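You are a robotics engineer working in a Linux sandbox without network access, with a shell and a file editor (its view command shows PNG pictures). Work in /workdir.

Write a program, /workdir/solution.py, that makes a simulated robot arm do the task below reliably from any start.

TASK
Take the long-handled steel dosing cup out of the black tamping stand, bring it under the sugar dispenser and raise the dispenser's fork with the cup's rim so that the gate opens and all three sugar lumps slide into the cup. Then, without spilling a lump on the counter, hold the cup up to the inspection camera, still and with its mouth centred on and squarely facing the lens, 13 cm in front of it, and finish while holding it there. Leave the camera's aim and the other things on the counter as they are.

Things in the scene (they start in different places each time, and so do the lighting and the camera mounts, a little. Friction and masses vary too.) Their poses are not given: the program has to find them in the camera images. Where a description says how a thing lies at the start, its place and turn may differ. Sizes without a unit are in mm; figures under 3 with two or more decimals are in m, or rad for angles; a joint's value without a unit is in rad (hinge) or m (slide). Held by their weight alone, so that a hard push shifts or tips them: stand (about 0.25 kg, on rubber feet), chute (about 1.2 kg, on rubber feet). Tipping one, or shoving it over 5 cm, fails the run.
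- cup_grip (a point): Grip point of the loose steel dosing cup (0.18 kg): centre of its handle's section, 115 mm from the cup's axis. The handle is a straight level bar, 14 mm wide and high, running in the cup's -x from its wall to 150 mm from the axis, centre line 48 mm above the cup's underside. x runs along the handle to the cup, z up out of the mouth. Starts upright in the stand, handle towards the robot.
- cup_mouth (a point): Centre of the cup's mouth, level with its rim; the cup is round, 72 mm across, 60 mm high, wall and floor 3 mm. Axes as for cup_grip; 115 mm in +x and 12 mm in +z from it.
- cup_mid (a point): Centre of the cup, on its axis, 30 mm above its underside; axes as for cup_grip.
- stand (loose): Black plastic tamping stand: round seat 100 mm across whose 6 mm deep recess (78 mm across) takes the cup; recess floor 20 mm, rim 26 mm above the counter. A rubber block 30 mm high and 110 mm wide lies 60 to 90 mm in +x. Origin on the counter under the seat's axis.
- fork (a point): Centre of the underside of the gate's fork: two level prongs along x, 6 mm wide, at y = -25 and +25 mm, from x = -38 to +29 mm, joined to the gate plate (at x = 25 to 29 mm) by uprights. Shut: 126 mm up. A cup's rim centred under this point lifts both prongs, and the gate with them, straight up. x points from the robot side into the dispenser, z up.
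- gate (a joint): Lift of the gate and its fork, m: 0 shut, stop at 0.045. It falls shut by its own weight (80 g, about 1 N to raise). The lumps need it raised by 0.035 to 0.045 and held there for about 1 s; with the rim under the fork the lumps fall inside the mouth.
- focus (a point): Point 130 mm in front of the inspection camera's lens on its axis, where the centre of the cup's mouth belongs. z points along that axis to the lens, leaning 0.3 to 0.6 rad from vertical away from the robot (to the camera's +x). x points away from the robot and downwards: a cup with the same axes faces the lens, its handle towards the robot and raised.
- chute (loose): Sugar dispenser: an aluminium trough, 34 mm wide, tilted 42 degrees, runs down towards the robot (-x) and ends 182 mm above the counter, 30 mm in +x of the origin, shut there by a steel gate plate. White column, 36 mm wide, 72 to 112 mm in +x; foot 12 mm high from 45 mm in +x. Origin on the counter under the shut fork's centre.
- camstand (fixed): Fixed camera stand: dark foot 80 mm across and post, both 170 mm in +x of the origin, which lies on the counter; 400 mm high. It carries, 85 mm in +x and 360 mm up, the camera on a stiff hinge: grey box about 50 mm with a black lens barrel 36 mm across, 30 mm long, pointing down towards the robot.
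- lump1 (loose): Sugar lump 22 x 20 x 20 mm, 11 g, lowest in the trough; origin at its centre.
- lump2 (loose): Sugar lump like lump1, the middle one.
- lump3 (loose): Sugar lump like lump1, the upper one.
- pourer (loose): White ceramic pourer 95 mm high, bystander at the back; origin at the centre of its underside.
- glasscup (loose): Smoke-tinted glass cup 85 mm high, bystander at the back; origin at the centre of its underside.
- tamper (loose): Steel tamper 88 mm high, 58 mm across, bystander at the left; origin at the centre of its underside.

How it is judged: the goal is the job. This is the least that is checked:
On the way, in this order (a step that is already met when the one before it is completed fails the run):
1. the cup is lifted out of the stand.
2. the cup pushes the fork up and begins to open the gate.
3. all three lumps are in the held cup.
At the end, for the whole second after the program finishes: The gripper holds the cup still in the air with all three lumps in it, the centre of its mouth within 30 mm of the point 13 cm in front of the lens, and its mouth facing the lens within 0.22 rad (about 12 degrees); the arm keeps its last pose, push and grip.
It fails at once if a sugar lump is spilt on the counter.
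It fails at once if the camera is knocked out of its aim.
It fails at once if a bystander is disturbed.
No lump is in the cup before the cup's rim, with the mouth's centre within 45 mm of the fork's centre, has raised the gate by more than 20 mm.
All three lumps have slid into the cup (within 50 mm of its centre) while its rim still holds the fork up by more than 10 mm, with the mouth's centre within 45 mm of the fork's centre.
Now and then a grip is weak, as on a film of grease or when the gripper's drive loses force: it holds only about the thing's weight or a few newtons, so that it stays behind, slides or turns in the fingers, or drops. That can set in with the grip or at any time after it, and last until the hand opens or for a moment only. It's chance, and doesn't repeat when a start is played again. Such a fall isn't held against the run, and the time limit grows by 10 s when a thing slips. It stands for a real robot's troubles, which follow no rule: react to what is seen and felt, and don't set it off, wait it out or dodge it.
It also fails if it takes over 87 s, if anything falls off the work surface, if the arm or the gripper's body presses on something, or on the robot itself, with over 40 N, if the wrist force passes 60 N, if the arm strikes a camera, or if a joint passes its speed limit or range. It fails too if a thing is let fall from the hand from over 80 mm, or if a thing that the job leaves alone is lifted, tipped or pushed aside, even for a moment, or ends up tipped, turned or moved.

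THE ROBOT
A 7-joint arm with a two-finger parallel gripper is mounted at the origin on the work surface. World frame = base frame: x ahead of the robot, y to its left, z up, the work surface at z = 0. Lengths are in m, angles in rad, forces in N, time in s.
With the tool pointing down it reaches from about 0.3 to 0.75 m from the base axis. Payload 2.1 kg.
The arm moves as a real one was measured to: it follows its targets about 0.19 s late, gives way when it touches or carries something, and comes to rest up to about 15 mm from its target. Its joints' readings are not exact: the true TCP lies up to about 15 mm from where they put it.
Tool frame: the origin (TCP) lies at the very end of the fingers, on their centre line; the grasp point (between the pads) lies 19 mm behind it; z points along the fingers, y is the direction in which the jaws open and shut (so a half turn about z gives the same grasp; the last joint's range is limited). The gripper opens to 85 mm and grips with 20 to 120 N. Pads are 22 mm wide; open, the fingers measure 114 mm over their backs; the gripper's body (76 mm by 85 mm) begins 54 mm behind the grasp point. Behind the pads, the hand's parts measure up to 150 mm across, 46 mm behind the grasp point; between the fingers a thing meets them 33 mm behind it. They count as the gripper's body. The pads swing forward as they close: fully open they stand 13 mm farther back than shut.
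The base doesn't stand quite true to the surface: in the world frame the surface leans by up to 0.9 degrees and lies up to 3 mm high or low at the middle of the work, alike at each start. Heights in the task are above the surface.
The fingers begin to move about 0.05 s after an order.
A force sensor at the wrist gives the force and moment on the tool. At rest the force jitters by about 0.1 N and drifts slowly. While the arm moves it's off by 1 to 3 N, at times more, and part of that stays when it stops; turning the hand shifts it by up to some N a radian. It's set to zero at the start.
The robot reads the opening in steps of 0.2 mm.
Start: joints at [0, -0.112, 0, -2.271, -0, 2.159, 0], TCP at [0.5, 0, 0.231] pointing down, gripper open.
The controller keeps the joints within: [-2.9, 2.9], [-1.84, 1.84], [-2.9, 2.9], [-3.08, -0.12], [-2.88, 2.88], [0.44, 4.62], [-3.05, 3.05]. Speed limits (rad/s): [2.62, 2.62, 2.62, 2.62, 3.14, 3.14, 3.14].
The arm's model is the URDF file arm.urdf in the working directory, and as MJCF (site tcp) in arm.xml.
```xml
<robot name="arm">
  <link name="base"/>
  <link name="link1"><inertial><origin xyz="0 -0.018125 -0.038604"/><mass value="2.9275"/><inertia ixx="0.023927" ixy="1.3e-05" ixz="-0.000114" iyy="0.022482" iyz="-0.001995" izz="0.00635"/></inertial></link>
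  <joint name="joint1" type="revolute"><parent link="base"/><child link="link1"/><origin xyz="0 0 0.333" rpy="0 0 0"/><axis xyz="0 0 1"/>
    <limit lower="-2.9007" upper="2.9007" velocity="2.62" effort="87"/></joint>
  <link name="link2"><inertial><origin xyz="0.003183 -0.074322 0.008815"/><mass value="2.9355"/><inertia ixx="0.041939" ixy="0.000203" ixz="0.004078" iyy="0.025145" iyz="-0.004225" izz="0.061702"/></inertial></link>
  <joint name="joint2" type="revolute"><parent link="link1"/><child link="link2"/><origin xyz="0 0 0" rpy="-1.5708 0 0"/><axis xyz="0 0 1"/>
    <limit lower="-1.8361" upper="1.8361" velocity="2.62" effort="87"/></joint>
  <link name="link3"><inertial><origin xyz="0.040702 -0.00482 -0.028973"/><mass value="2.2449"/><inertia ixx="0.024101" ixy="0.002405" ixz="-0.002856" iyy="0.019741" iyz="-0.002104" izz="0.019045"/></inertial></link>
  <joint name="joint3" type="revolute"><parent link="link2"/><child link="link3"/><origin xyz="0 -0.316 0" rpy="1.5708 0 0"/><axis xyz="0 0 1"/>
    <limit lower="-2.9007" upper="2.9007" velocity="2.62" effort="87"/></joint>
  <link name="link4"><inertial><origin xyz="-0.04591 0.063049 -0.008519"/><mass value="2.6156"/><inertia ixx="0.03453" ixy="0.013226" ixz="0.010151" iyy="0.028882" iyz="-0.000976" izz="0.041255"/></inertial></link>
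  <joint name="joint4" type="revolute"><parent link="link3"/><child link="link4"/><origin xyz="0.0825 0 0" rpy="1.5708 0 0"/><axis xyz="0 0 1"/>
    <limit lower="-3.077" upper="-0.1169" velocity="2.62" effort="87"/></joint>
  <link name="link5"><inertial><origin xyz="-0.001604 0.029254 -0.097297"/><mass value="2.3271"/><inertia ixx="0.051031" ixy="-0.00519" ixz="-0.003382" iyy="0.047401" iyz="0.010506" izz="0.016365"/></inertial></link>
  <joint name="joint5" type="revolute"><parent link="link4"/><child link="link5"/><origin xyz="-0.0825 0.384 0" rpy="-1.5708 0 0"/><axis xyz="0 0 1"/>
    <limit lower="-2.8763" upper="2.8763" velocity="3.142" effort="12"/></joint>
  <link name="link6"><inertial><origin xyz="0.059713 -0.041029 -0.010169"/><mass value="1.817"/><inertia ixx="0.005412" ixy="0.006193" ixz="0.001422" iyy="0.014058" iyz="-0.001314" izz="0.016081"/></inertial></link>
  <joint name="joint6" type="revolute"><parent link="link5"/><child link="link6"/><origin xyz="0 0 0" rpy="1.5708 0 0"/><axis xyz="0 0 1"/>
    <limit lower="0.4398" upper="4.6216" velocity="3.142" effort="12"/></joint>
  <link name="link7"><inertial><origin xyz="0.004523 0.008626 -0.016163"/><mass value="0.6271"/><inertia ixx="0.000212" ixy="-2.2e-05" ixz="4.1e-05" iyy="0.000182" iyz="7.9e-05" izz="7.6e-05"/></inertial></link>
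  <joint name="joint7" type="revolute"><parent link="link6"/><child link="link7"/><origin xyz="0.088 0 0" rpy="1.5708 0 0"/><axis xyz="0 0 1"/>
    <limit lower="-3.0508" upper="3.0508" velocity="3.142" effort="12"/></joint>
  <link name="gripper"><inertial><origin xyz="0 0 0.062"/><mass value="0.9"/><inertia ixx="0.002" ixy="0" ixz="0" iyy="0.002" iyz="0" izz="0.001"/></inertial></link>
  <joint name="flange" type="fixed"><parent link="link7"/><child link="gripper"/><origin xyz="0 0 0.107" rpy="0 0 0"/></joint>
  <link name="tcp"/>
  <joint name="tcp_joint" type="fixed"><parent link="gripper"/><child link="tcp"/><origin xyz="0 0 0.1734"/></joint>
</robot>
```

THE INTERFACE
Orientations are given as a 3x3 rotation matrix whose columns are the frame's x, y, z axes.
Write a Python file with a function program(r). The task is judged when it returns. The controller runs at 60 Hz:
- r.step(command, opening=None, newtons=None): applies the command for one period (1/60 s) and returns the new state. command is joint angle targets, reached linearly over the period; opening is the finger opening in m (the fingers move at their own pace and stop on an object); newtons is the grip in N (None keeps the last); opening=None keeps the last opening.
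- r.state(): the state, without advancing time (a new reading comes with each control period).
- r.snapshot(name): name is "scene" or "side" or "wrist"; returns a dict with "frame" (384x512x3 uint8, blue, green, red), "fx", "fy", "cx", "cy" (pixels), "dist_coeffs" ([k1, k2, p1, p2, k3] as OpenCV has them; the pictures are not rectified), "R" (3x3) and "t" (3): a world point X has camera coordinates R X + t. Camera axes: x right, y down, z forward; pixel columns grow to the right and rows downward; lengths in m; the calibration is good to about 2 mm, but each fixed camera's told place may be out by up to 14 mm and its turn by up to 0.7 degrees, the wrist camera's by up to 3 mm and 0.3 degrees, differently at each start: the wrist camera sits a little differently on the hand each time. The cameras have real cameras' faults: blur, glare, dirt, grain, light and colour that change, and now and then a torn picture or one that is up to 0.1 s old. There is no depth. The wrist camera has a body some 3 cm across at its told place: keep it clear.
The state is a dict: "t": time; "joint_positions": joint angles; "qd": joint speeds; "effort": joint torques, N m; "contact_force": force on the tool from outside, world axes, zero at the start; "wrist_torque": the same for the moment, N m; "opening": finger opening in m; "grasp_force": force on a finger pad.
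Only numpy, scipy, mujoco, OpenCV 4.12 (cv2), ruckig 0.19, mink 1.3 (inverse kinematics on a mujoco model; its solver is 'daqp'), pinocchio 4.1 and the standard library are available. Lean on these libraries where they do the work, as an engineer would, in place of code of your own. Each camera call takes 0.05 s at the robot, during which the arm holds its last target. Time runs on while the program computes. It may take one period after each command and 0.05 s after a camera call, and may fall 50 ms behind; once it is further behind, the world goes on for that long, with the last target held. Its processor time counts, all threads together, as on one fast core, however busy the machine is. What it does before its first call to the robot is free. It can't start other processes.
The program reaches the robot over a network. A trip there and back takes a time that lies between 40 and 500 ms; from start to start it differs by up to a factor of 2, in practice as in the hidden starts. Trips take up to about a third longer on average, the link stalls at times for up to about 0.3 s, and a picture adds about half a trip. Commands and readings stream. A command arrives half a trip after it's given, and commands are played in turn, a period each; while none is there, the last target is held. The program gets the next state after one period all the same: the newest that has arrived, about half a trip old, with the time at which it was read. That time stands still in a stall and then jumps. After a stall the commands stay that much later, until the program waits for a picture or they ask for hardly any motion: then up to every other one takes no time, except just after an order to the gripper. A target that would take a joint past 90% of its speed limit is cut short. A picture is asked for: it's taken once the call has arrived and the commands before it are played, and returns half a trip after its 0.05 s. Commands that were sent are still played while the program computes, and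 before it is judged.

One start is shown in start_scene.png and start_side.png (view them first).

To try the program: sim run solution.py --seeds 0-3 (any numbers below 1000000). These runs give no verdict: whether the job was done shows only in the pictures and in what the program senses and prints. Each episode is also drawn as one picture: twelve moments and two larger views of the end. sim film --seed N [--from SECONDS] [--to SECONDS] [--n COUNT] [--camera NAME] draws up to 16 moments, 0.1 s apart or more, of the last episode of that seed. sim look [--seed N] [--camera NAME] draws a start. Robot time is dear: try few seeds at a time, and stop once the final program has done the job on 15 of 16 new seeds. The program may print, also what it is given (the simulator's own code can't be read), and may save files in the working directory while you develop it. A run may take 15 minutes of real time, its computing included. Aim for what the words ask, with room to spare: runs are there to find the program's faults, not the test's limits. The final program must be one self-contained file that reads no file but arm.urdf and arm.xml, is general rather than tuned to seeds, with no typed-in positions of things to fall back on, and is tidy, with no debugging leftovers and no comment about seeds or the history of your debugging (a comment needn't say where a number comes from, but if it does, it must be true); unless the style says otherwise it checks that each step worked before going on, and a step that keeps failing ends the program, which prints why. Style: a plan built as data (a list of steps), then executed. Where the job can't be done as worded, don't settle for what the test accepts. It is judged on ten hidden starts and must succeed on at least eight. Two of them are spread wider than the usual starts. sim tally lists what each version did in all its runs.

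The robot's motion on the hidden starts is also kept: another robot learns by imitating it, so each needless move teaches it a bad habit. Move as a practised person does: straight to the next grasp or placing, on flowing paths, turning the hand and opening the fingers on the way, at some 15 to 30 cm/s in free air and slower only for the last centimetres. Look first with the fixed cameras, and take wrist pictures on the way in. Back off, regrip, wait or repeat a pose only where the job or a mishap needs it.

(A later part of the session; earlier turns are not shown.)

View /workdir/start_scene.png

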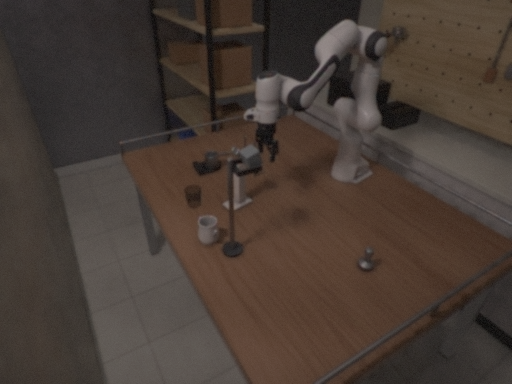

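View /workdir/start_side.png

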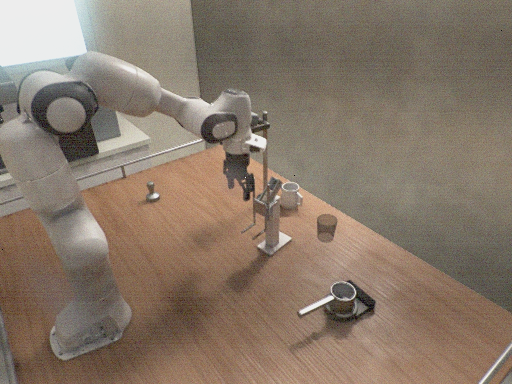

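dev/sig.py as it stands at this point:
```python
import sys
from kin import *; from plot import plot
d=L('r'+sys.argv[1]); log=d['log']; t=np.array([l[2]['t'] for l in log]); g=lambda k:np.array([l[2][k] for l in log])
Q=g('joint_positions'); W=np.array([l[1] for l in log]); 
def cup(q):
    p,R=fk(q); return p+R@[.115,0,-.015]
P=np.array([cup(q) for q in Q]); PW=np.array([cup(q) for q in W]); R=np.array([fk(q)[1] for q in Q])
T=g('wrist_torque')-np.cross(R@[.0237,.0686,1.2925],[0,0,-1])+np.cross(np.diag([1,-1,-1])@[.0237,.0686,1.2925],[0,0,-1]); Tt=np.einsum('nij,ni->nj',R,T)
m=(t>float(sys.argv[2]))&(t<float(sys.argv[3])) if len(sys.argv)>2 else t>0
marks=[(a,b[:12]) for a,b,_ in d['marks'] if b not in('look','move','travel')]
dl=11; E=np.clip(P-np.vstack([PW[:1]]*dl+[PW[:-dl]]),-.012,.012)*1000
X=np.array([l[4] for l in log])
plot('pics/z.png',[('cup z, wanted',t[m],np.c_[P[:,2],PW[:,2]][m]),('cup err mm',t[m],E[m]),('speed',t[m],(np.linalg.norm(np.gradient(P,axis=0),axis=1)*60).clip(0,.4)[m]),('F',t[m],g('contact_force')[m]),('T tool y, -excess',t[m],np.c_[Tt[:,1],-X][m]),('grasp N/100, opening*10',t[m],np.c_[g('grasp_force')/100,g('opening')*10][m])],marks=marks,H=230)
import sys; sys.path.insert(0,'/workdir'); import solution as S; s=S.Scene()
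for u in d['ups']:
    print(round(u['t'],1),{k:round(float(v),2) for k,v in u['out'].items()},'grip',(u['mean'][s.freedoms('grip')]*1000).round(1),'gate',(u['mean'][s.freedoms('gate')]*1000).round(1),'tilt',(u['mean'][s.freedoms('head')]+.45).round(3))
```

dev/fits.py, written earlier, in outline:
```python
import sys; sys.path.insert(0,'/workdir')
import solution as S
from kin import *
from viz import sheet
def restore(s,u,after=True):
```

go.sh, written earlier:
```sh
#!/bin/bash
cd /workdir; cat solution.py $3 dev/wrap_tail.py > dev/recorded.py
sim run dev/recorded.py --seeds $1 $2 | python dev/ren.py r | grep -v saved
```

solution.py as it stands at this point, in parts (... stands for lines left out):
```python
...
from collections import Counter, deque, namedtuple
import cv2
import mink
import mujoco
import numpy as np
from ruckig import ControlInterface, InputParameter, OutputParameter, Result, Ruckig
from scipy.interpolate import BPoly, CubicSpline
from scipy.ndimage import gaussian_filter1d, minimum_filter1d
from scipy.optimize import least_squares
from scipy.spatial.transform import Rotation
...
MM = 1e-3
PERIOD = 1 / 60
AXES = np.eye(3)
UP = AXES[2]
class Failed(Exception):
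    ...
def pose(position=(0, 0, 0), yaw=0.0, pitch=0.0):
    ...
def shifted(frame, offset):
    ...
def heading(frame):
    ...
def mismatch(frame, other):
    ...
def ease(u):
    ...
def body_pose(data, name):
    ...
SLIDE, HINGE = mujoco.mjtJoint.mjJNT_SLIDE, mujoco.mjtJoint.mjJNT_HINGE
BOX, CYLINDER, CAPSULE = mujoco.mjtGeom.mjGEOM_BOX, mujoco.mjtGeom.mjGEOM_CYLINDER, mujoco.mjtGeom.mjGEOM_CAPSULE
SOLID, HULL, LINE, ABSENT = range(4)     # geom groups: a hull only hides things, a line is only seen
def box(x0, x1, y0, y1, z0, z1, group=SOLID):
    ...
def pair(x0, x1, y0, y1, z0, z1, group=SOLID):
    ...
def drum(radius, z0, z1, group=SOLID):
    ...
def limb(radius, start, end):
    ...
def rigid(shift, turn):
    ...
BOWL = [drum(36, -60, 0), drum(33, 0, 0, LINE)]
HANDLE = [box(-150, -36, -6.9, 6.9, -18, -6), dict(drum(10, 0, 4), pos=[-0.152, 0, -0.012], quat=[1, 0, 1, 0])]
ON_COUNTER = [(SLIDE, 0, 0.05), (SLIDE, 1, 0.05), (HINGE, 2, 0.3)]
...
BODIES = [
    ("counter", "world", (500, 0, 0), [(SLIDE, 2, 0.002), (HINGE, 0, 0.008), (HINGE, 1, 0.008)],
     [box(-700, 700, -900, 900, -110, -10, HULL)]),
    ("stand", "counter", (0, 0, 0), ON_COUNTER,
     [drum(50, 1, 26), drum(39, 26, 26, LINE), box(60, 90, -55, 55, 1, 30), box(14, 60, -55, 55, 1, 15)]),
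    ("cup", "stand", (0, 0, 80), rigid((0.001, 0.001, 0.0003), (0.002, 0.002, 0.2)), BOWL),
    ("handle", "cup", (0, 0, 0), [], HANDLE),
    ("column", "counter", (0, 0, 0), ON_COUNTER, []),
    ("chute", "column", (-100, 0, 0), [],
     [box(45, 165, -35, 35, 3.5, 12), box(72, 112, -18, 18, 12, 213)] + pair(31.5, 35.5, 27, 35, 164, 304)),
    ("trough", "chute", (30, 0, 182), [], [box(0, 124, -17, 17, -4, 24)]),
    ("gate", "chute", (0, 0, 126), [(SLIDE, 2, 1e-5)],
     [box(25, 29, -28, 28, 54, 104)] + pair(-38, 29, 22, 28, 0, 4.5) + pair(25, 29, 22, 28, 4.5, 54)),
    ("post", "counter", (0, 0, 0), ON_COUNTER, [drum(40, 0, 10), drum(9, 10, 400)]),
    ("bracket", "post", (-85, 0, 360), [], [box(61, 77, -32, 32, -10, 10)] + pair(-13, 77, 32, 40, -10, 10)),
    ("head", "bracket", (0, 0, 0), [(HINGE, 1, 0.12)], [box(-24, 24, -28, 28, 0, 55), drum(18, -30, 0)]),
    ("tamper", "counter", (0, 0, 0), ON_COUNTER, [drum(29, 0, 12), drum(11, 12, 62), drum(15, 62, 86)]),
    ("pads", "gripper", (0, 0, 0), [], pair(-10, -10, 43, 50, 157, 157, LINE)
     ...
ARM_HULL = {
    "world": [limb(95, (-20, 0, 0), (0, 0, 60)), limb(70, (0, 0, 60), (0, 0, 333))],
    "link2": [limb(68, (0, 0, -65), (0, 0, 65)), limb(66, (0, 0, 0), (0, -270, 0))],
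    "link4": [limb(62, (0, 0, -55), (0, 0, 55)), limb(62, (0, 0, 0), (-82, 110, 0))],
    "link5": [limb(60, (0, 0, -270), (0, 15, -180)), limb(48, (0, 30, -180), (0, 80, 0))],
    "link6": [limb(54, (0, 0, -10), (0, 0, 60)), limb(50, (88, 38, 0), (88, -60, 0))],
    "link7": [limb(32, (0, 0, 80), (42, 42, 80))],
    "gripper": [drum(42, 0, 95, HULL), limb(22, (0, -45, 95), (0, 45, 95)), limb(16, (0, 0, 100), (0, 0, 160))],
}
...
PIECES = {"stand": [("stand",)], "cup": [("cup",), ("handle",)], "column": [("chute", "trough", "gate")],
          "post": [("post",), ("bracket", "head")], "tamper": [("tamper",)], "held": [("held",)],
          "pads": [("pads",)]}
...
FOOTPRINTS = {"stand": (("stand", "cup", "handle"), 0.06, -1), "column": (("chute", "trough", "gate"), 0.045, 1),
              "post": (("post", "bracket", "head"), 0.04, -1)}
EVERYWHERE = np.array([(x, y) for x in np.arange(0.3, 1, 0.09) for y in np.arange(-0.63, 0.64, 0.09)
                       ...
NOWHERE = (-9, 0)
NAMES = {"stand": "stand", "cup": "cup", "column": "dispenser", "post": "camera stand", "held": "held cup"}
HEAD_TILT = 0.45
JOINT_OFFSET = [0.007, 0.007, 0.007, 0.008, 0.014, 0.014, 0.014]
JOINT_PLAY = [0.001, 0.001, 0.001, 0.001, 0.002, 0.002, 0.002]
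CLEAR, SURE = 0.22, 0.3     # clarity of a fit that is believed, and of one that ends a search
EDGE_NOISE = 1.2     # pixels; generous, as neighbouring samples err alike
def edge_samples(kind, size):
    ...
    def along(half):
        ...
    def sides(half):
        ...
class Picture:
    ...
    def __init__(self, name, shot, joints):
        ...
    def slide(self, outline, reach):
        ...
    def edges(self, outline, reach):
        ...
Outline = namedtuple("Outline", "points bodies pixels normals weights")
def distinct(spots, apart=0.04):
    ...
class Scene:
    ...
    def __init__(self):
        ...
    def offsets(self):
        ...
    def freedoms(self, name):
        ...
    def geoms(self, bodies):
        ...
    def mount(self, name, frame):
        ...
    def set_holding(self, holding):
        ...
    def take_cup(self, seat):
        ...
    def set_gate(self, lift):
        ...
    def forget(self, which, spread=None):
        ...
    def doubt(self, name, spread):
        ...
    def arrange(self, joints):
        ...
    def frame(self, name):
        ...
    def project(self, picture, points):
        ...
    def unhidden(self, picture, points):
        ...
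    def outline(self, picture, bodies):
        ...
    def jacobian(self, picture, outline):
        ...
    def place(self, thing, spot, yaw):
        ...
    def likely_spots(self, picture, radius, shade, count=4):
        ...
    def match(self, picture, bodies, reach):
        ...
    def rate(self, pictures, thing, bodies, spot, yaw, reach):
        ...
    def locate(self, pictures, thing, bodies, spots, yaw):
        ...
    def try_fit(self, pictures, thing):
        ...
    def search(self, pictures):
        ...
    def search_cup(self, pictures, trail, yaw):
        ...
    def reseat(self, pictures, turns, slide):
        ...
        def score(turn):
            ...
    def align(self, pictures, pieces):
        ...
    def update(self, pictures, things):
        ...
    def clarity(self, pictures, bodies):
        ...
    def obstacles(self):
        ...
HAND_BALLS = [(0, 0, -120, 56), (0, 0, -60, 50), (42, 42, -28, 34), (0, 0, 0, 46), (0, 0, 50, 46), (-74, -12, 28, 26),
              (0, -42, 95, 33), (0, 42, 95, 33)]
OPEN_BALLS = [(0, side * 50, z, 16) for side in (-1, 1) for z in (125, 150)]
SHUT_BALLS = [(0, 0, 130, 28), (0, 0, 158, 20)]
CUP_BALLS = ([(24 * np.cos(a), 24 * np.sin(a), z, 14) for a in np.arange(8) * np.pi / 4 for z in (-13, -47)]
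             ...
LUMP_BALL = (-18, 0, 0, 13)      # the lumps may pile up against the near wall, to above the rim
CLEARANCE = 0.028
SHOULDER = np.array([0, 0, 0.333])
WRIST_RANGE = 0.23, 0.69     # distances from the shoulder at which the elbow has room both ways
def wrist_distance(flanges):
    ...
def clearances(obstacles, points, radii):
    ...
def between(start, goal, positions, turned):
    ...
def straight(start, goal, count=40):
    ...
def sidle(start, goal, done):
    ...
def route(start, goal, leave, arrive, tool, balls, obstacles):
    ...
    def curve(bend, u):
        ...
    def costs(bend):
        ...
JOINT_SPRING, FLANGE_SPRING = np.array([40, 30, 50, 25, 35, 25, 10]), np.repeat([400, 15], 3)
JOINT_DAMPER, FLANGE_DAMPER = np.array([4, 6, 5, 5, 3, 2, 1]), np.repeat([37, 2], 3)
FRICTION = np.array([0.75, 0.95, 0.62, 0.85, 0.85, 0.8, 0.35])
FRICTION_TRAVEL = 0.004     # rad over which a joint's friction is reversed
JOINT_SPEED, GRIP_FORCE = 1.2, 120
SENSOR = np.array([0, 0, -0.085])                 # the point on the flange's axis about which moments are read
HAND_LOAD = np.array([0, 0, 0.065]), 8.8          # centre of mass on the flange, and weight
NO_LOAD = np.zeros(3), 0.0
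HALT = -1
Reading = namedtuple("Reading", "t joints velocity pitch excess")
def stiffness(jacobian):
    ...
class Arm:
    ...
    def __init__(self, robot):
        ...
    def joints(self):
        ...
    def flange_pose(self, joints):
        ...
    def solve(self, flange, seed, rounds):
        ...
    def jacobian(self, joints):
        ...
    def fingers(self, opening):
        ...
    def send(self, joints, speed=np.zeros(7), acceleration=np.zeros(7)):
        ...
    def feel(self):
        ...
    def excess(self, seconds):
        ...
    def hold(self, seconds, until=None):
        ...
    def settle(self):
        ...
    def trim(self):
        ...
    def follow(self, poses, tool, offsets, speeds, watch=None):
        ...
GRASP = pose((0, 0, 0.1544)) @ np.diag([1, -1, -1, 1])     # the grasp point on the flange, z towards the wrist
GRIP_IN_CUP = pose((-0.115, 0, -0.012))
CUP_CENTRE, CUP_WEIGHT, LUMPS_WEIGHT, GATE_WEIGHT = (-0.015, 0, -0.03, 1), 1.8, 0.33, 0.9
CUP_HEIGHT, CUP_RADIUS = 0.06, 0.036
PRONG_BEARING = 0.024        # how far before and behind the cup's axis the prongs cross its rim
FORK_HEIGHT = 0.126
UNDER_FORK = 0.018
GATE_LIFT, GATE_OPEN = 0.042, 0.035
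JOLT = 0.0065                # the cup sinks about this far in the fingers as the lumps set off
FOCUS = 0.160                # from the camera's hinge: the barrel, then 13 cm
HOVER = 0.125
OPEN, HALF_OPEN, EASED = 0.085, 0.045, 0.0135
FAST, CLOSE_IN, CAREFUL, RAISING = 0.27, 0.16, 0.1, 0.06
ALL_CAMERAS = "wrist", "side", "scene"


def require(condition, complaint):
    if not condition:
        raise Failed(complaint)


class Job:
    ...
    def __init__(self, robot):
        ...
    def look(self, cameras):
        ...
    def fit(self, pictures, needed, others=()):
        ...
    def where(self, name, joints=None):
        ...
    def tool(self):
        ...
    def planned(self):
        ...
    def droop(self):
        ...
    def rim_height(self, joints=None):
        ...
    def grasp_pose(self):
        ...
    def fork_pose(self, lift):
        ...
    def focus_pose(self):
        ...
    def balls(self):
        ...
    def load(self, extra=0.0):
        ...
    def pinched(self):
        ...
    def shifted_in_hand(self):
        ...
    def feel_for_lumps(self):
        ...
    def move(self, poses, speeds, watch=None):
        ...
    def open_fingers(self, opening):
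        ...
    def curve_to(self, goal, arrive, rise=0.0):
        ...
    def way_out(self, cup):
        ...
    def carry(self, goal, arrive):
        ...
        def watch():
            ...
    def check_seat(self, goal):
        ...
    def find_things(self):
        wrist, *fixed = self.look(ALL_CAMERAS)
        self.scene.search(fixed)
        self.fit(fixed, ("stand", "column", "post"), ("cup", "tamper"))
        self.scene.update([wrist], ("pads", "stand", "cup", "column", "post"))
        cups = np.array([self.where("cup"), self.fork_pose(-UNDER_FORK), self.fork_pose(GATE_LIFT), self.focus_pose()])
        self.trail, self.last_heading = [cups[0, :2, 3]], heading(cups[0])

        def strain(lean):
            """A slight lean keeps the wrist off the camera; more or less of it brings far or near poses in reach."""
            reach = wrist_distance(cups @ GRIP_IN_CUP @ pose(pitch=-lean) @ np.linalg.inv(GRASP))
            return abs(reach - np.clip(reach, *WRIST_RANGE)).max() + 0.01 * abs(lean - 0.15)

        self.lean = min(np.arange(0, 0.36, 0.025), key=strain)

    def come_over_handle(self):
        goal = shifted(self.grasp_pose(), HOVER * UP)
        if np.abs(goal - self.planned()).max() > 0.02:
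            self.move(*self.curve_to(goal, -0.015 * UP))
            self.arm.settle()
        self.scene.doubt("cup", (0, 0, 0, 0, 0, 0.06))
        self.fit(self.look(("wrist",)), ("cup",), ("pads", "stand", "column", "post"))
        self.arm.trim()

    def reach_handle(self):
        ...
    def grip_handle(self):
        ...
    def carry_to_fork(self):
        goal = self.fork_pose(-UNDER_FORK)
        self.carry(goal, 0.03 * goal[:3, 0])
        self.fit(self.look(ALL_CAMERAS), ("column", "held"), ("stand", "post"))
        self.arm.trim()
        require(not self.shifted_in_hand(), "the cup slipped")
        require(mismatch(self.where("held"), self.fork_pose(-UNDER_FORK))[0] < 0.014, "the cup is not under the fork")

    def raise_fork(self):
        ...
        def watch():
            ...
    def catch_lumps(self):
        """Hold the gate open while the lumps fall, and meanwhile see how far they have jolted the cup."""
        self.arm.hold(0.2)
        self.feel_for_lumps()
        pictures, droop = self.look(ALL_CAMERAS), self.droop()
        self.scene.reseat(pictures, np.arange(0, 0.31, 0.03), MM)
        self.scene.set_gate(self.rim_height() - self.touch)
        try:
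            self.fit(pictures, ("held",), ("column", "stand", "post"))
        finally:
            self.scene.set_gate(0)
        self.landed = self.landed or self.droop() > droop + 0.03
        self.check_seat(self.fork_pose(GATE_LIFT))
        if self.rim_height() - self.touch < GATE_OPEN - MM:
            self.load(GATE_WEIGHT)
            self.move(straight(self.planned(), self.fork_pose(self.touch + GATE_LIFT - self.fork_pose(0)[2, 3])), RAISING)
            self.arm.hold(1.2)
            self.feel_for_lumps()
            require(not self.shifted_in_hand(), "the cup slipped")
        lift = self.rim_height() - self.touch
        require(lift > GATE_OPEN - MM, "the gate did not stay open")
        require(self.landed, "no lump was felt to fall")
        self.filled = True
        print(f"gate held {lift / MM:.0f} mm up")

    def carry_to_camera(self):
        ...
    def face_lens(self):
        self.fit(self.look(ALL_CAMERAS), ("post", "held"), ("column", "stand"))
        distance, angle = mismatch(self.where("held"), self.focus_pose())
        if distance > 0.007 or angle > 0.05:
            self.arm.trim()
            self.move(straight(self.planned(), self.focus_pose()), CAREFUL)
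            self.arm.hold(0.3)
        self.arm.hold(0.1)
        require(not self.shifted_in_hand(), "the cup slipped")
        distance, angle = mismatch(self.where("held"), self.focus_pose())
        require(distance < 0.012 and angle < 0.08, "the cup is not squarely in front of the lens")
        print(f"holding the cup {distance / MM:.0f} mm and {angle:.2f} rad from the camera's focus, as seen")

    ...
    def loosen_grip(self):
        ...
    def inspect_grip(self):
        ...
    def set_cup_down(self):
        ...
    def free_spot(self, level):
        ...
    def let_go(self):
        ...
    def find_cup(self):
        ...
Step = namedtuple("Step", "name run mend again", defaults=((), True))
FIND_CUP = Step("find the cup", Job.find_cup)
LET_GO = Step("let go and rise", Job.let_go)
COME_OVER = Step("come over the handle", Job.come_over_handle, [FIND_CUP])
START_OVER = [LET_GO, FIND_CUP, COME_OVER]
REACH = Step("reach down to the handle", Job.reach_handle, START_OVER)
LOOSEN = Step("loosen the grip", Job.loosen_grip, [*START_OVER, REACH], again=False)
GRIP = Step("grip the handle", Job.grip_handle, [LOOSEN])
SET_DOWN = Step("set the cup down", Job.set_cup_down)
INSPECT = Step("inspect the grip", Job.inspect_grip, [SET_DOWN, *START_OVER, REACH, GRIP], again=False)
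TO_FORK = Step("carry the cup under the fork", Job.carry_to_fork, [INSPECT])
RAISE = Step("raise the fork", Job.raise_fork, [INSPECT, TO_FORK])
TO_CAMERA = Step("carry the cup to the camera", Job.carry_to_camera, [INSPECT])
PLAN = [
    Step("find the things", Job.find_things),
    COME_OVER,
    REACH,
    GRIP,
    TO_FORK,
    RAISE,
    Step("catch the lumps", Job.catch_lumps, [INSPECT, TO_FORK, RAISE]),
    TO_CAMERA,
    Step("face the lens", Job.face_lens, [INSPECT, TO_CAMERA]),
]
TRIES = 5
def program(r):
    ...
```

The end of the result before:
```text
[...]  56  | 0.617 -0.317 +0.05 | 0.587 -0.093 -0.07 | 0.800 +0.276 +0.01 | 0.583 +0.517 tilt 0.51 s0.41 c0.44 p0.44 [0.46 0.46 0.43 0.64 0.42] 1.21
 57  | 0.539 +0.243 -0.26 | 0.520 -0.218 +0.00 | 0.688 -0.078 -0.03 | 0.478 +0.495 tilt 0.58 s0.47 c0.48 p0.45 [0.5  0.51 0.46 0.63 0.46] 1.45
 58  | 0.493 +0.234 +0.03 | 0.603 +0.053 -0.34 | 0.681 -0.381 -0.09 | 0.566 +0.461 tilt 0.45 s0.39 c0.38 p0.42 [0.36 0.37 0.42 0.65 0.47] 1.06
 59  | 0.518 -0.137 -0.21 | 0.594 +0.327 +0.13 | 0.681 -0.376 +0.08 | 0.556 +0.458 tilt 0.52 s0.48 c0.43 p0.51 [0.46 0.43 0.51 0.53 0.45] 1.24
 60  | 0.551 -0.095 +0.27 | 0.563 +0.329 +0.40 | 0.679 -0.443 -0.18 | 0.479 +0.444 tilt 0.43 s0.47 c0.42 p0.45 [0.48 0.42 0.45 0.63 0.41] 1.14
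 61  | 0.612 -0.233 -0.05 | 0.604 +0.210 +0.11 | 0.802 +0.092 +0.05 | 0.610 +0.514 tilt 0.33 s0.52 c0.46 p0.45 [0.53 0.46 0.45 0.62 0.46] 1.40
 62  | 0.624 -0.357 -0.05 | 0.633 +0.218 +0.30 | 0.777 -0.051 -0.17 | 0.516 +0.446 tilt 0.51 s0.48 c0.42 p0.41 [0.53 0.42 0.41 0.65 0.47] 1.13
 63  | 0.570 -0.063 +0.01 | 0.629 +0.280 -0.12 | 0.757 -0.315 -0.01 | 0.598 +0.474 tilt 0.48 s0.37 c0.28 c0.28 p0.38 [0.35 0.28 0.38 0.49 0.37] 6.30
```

```bash
cd /workdir && python - <<'E'
s=open('solution.py').read()
def rep(a,b,n=1):
    global s
    assert s.count(a)==n,(a,s.count(a)); s=s.replace(a,b)
rep('''("column", "held"), ("stand", "post"))''','''("held",), STATIONS)''')
rep('''("post", "held"), ("column", "stand"))''','''("held",), STATIONS)''')
rep('''("held",), ("column", "stand", "post"))''','''("held",), STATIONS)''')
rep('''("pads", "stand", "column", "post"))''','''("pads", *STATIONS))''')
rep('''self.fit(fixed, ("stand", "column", "post"), ''','''self.fit(fixed, STATIONS, ''')
rep('''("pads", "stand", "cup", "column", "post"))''','''("pads", "stand", "cup", "column", "post"))''')
rep('''ALL_CAMERAS = "wrist", "side", "scene"
''','''ALL_CAMERAS = "wrist", "side", "scene"
STATIONS = "column", "stand", "post"
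''')
open('solution.py','w').write(s)
E
export OMP_NUM_THREADS=1 OPENBLAS_NUM_THREADS=1; dev/go.sh 63 ""; python dev/sig.py 63; python dev/fits.py 63 4 >/dev/null
```

View /workdir/pics/z.png

```text
seed 63: ran (20.22 s, 3.77 s of it while the program computed)
  peaks (forces smoothed over 0.04 s; joint_speed as a share of its limit): {'wrist_N': 3.13, 'joint_speed': 0.32}
  printed:
    gate held 40 mm up
    holding the cup 2 mm and 0.01 rad from the camera's focus, as seen
    end t 18.7583
seed 63 drawn, picture: /workdir/pics/film_83_63.png
1 run
1.0 {'stand': 0.37} grip [0. 0. 0. 0. 0. 0.] gate [0.] tilt [0.45]
1.3 {'column': 0.3} grip [0. 0. 0. 0. 0. 0.] gate [-0.] tilt [0.45]
3.7 {'column': 0.3} grip [0. 0. 0. 0. 0. 0.] gate [-0.] tilt [0.45]
4.0 {'post': 0.39} grip [0. 0. 0. 0. 0. 0.] gate [0.] tilt [0.505]
4.2 {'column': 0.29, 'stand': 0.34, 'post': 0.39, 'cup': 0.5, 'tamper': 0.36} grip [0. 0. 0. 0. 0. 0.] gate [-0.] tilt [0.501]
4.2 {'pads': 1.0, 'stand': 0.75, 'cup': 0.87, 'column': 0.0, 'post': 0.0} grip [0. 0. 0. 0. 0. 0.] gate [-0.] tilt [0.499]
5.7 {'cup': 0.98, 'pads': 1.0, 'column': 0.0, 'stand': 0.71, 'post': 0.0} grip [0. 0. 0. 0. 0. 0.] gate [-0.] tilt [0.497]
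10.9 {'held': 0.62, 'column': 0.33, 'stand': 0.46, 'post': 0.36} grip [ 0.8 -0.2  0.2  0.   3.1  1.6] gate [-0.] tilt [0.51]
13.9 {'held': 0.52, 'column': 0.33, 'stand': 0.48, 'post': 0.38} grip [ 0.8 -0.3  0.2  0.3 87.8  2.3] gate [38.9] tilt [0.508]
18.7 {'held': 0.46, 'column': 0.36, 'stand': 0.49, 'post': 0.34} grip [ 1.  -0.3 -0.3  0.6 89.3  2.9] gate [-0.] tilt [0.504]
```

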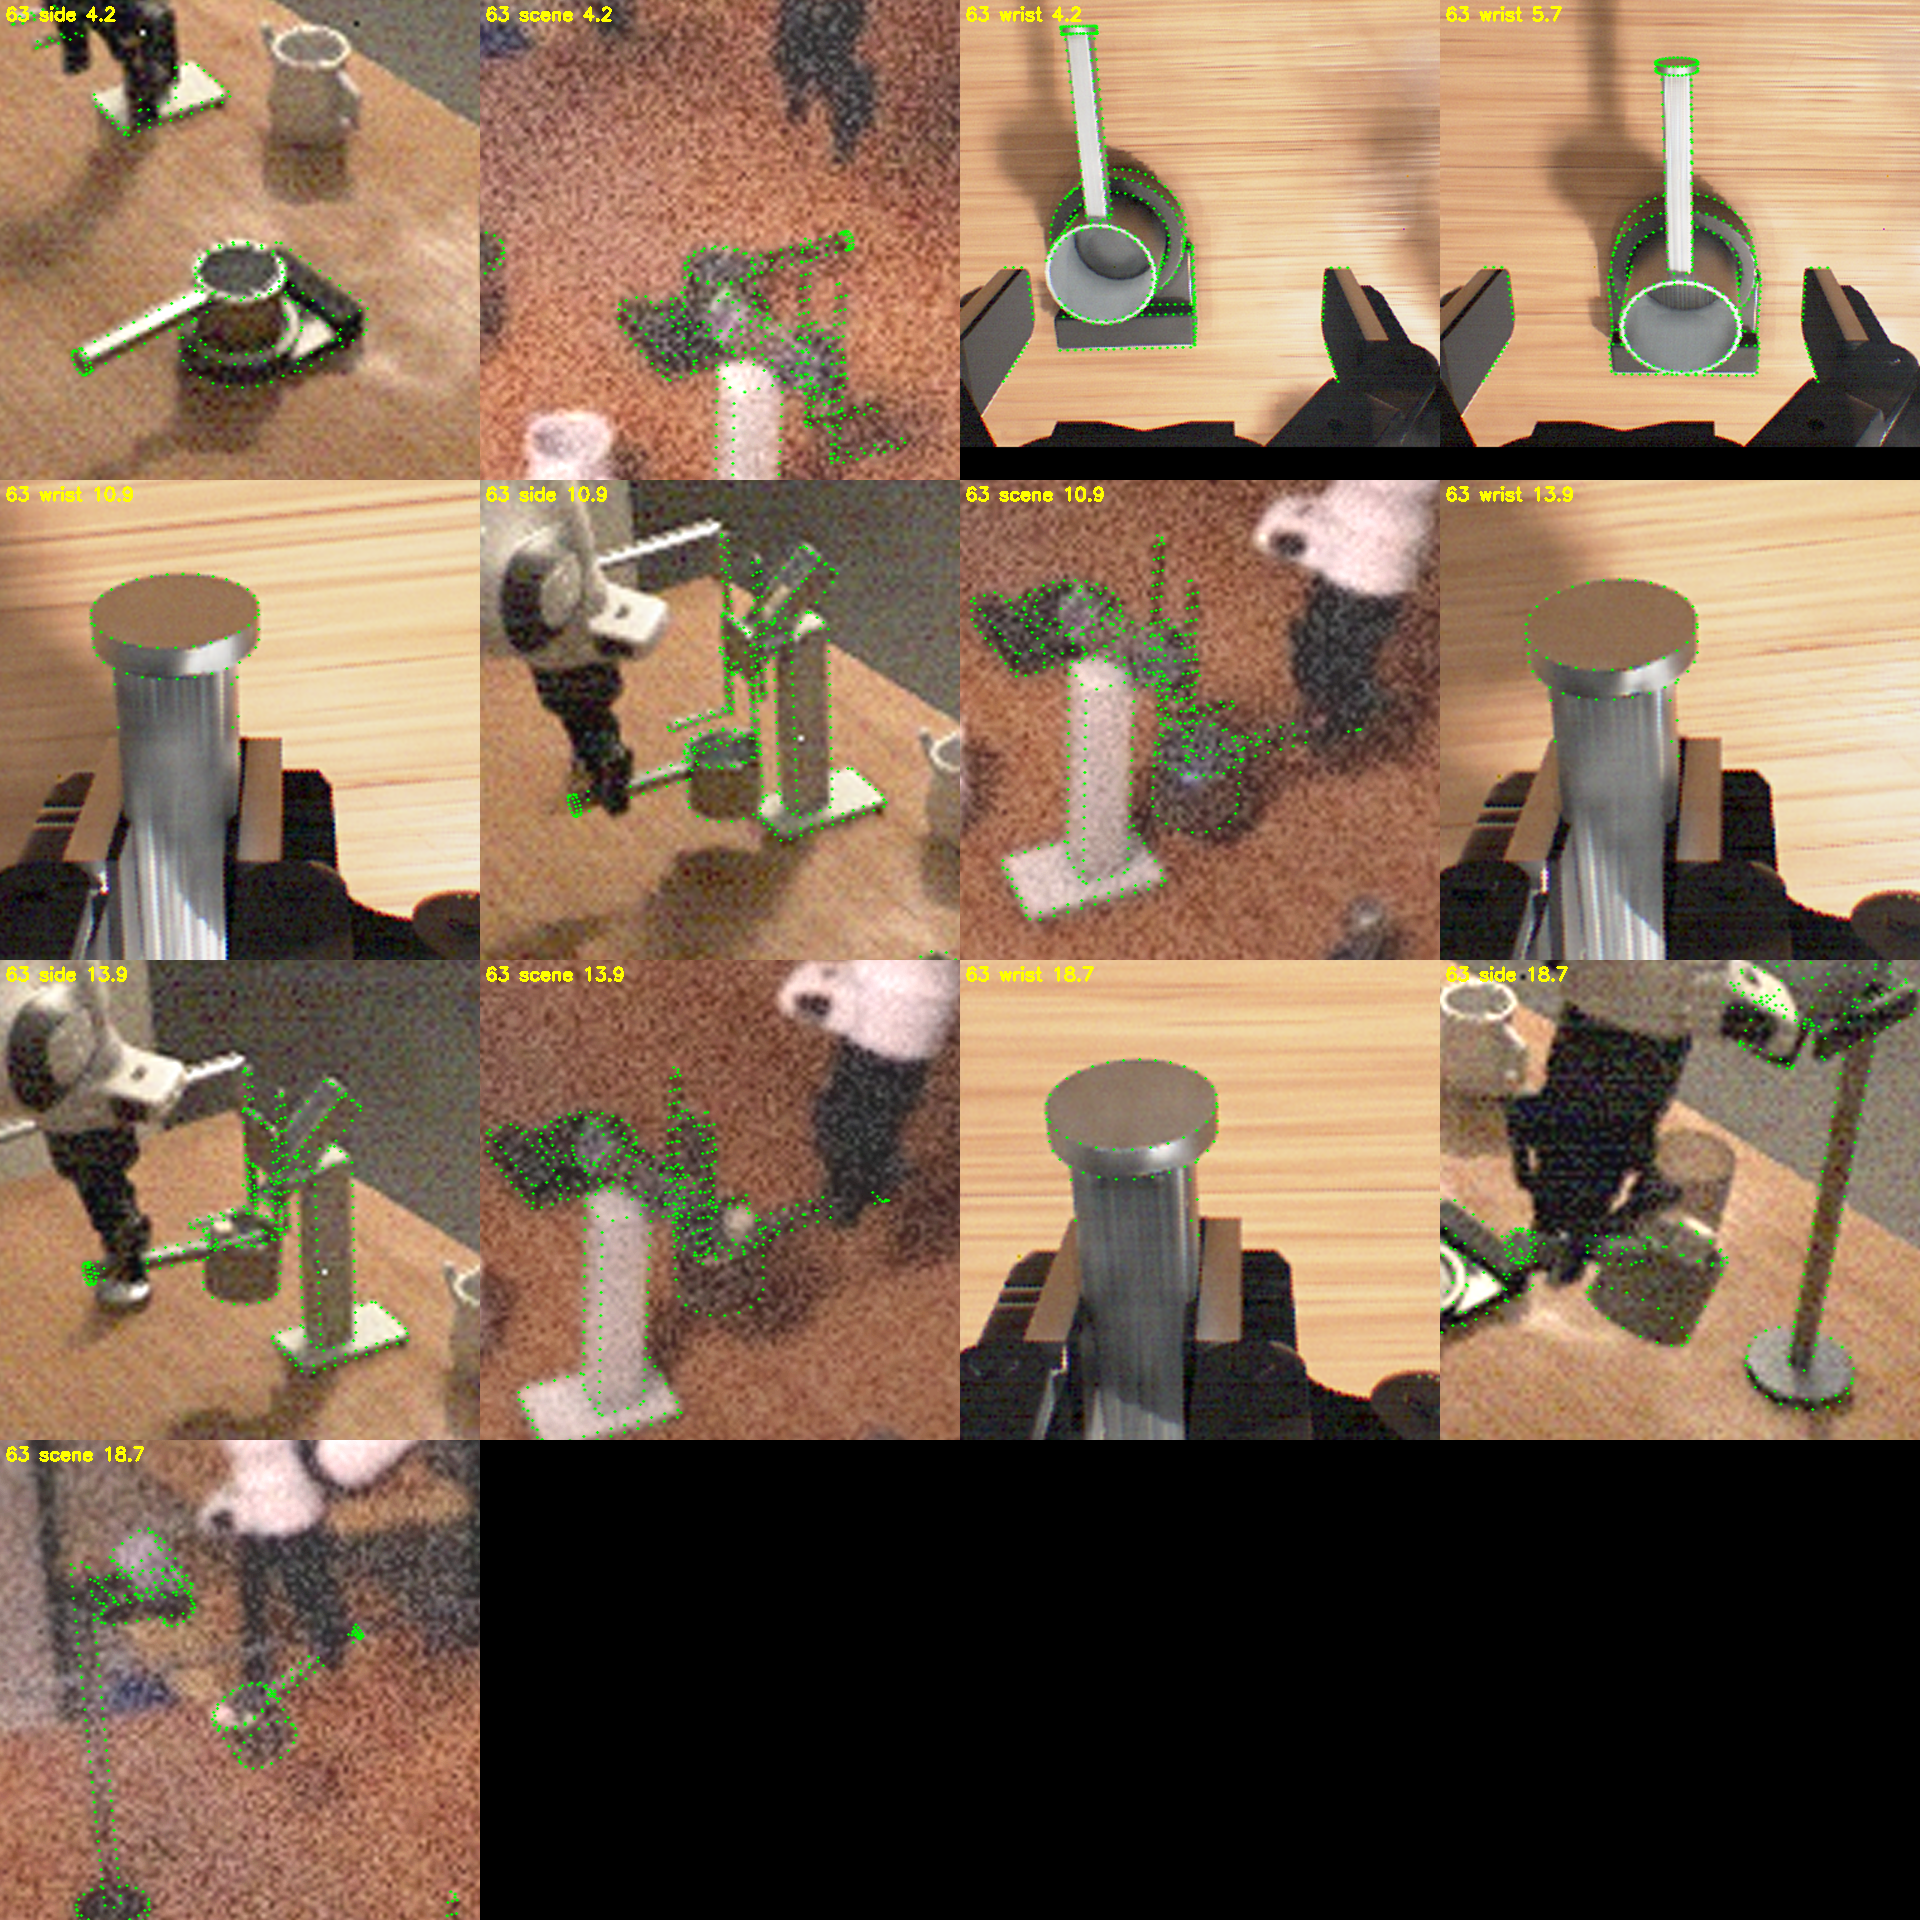

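```bash
cd /workdir && cat > dev/t_plan.py <<'E'
import sys,os,time
from fits import *
import mujoco
class Fake:
    def __init__(s): s.q=Q0.copy(); s.t=0; s.path=[]; s.arm=None
    def state(s): return dict(t=s.t,joint_positions=s.q.copy(),qd=np.zeros(7),wrist_torque=np.zeros(3),contact_force=np.zeros(3),opening=.012,grasp_force=117)
    def step(s,c,o=None,n=None): s.q=s.arm.wanted.copy(); s.t+=1/60; s.path.append(s.q); return s.state()
def layouts():
    if not os.path.exists('data/layouts.pkl'):
        out=[]
        for i in range(64):
            d=L(f's{i}')
            class R:
                def state(s): return d[0][2]
                def snapshot(s,n): return next(p for m,p,_ in d if m==n)
            j=S.Job(R()); j.find_things(); m=j.scene.mean.copy(); m[:7]=0; m[-7:]=0; out.append(m)
        pickle.dump(out,open('data/layouts.pkl','wb'))
    return L('layouts')
def wide(s,rng):
    while True:
        ys=rng.permutation([-.3,0,.28])+rng.uniform(-.17,.17,3)
        cup=np.array([rng.uniform(.44,.69),ys[0]]); fork=np.array([rng.uniform(.44,.71),ys[1]]); post=np.array([rng.uniform(.62,.88),ys[2]]); yaws=rng.uniform(-1,1,3)*(.6,.7,.3)
        if min(abs(np.diff(np.sort(ys))))>.16 and max(np.hypot(*cup),np.hypot(*fork))<.78: break
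    s.place('stand',cup,yaws[0]); s.place('column',fork+.1*np.array([np.cos(yaws[1]),np.sin(yaws[1])]),yaws[1]); s.place('post',post,yaws[2]); s.place('tamper',np.array([rng.uniform(.4,.65),max(ys.max()+.13,rng.uniform(.36,.6))]),0); s.mean[s.freedoms('head')]=rng.uniform(-.16,.16)
def run(label,setup,verbose=False):
    r=Fake(); j=S.Job(r); r.arm=j.arm; s=j.scene; setup(s); j.look=lambda c:[None]*3; j.fit=lambda *a:None; s.search=lambda p:None; s.update=lambda *a:None; j.arm.feel=lambda:j.arm.readings.append(S.Reading(r.t,r.q,np.zeros(6),0,0))
    j.find_things(); txt=''; flag=False
    m=s.model; hull=[g for g in range(m.ngeom) if s.groups[g]==S.HULL and m.body(m.geom_bodyid[g]).name.startswith('link')]; things=[g for g in s.geoms(("stand","chute","trough","gate","post","bracket","head","tamper")) if s.groups[g]!=S.LINE]
    base=[g for g in range(m.ngeom) if s.groups[g]==S.HULL and m.body(m.geom_bodyid[g]).name in('world','link2')]
    def leg(name,f):
        nonlocal txt,flag
        r.path=[]; t0=r.t
        try: f()
        except S.Failed as e: txt+=f' {name}: FAIL {e}'; flag=True; return
        P=np.array(r.path); B=j.balls(); nh=len(S.HAND_BALLS)+(2 if s.holding else 4); gh=[];gc=[];ga=[];gs=[];pos=[]; T=j.tool()
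        for q in P[::3]:
            F=j.where('gripper',q); pts=(B[:,:3]@F[:3,:3].T+F[:3,3])[None]; ob=s.obstacles(); pos.append((F@T)[:3,3])
            gh.append(S.clearances(ob,pts[:,:nh],B[:nh,3]).min()); gc.append(S.clearances(ob,pts[:,nh:],B[nh:,3]).min() if s.holding else 1)
            ga.append(min(mujoco.mj_geomDistance(m,s.data,a,b,.1,None) for a in hull[-5:] for b in things))
            gs.append(min(mujoco.mj_geomDistance(m,s.data,a,b,.1,None) for a in list(s.geoms(('gripper',)))+hull[-3:] for b in base))
        pos=np.array(pos); far=np.linalg.norm(pos-pos[0],axis=1)>.04; near=np.linalg.norm(pos-pos[-1],axis=1)<.07
        lim=np.minimum(P-M.jnt_range[:,0],M.jnt_range[:,1]-P).min(); length=np.linalg.norm(np.diff(pos,axis=0),axis=1).sum(); gc=np.array(gc)
        c_mid=gc[far&~near].min() if (far&~near).any() else 1
        txt+=f' |{name} {r.t-t0:.1f}s x{length/np.linalg.norm(pos[-1]-pos[0]):.2f} h{min(gh)*1e3:.0f}'+(f' c{min(c_mid,.099)*1e3:.0f}/{gc[far].min()*1e3:.0f}' if s.holding and far.any() else '')+f' a{min(ga)*1e3:.0f} s{min(gs)*1e3:.0f} l{lim:.2f}'
        flag|= min(gh)<.012 or c_mid<.011 or min(ga)<.015 or lim<.065 or min(gs)<.02 or (far.any() and gc[far].min()<.005)
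    leg('over',j.come_over_handle); leg('down',j.reach_handle); j.grip_handle()
    leg('fork',lambda:j.carry(j.fork_pose(-S.UNDER_FORK),.03*j.fork_pose(0)[:3,0]))
    try:
        j.move(S.straight(j.planned(),j.fork_pose(.047)),.1); s.mean[s.freedoms('grip')[4]]=.1; j.landed=j.filled=True; j.check_seat(j.fork_pose(S.GATE_LIFT))
    except S.Failed as e: txt+=f' raise FAIL {e}'; flag=True
    leg('cam',j.carry_to_camera)
    if flag or verbose: print(label,'*' if flag else '',*[j.where(b)[:2,3].round(2) for b in('cup','chute','post')],f'lean {j.lean:.2f} tilt {.45+s.mean[s.freedoms("head")][0]:.2f}\n    ',txt,flush=True)
if __name__=='__main__':
  if sys.argv[1]=='real':
    for i,mean in enumerate(layouts()): run(i,lambda s:s.mean.__setitem__(slice(None),mean),i<6)
  else:
    for i in range(int(sys.argv[2]),int(sys.argv[3])): run(i,lambda s:wide(s,np.random.default_rng(i)))
E
export OMP_NUM_THREADS=1 OPENBLAS_NUM_THREADS=1; nproc; (python dev/t_plan.py wide 0 80 > /tmp/w.txt &) ; python dev/t_plan.py real; sleep 5; cat /tmp/w.txt
```

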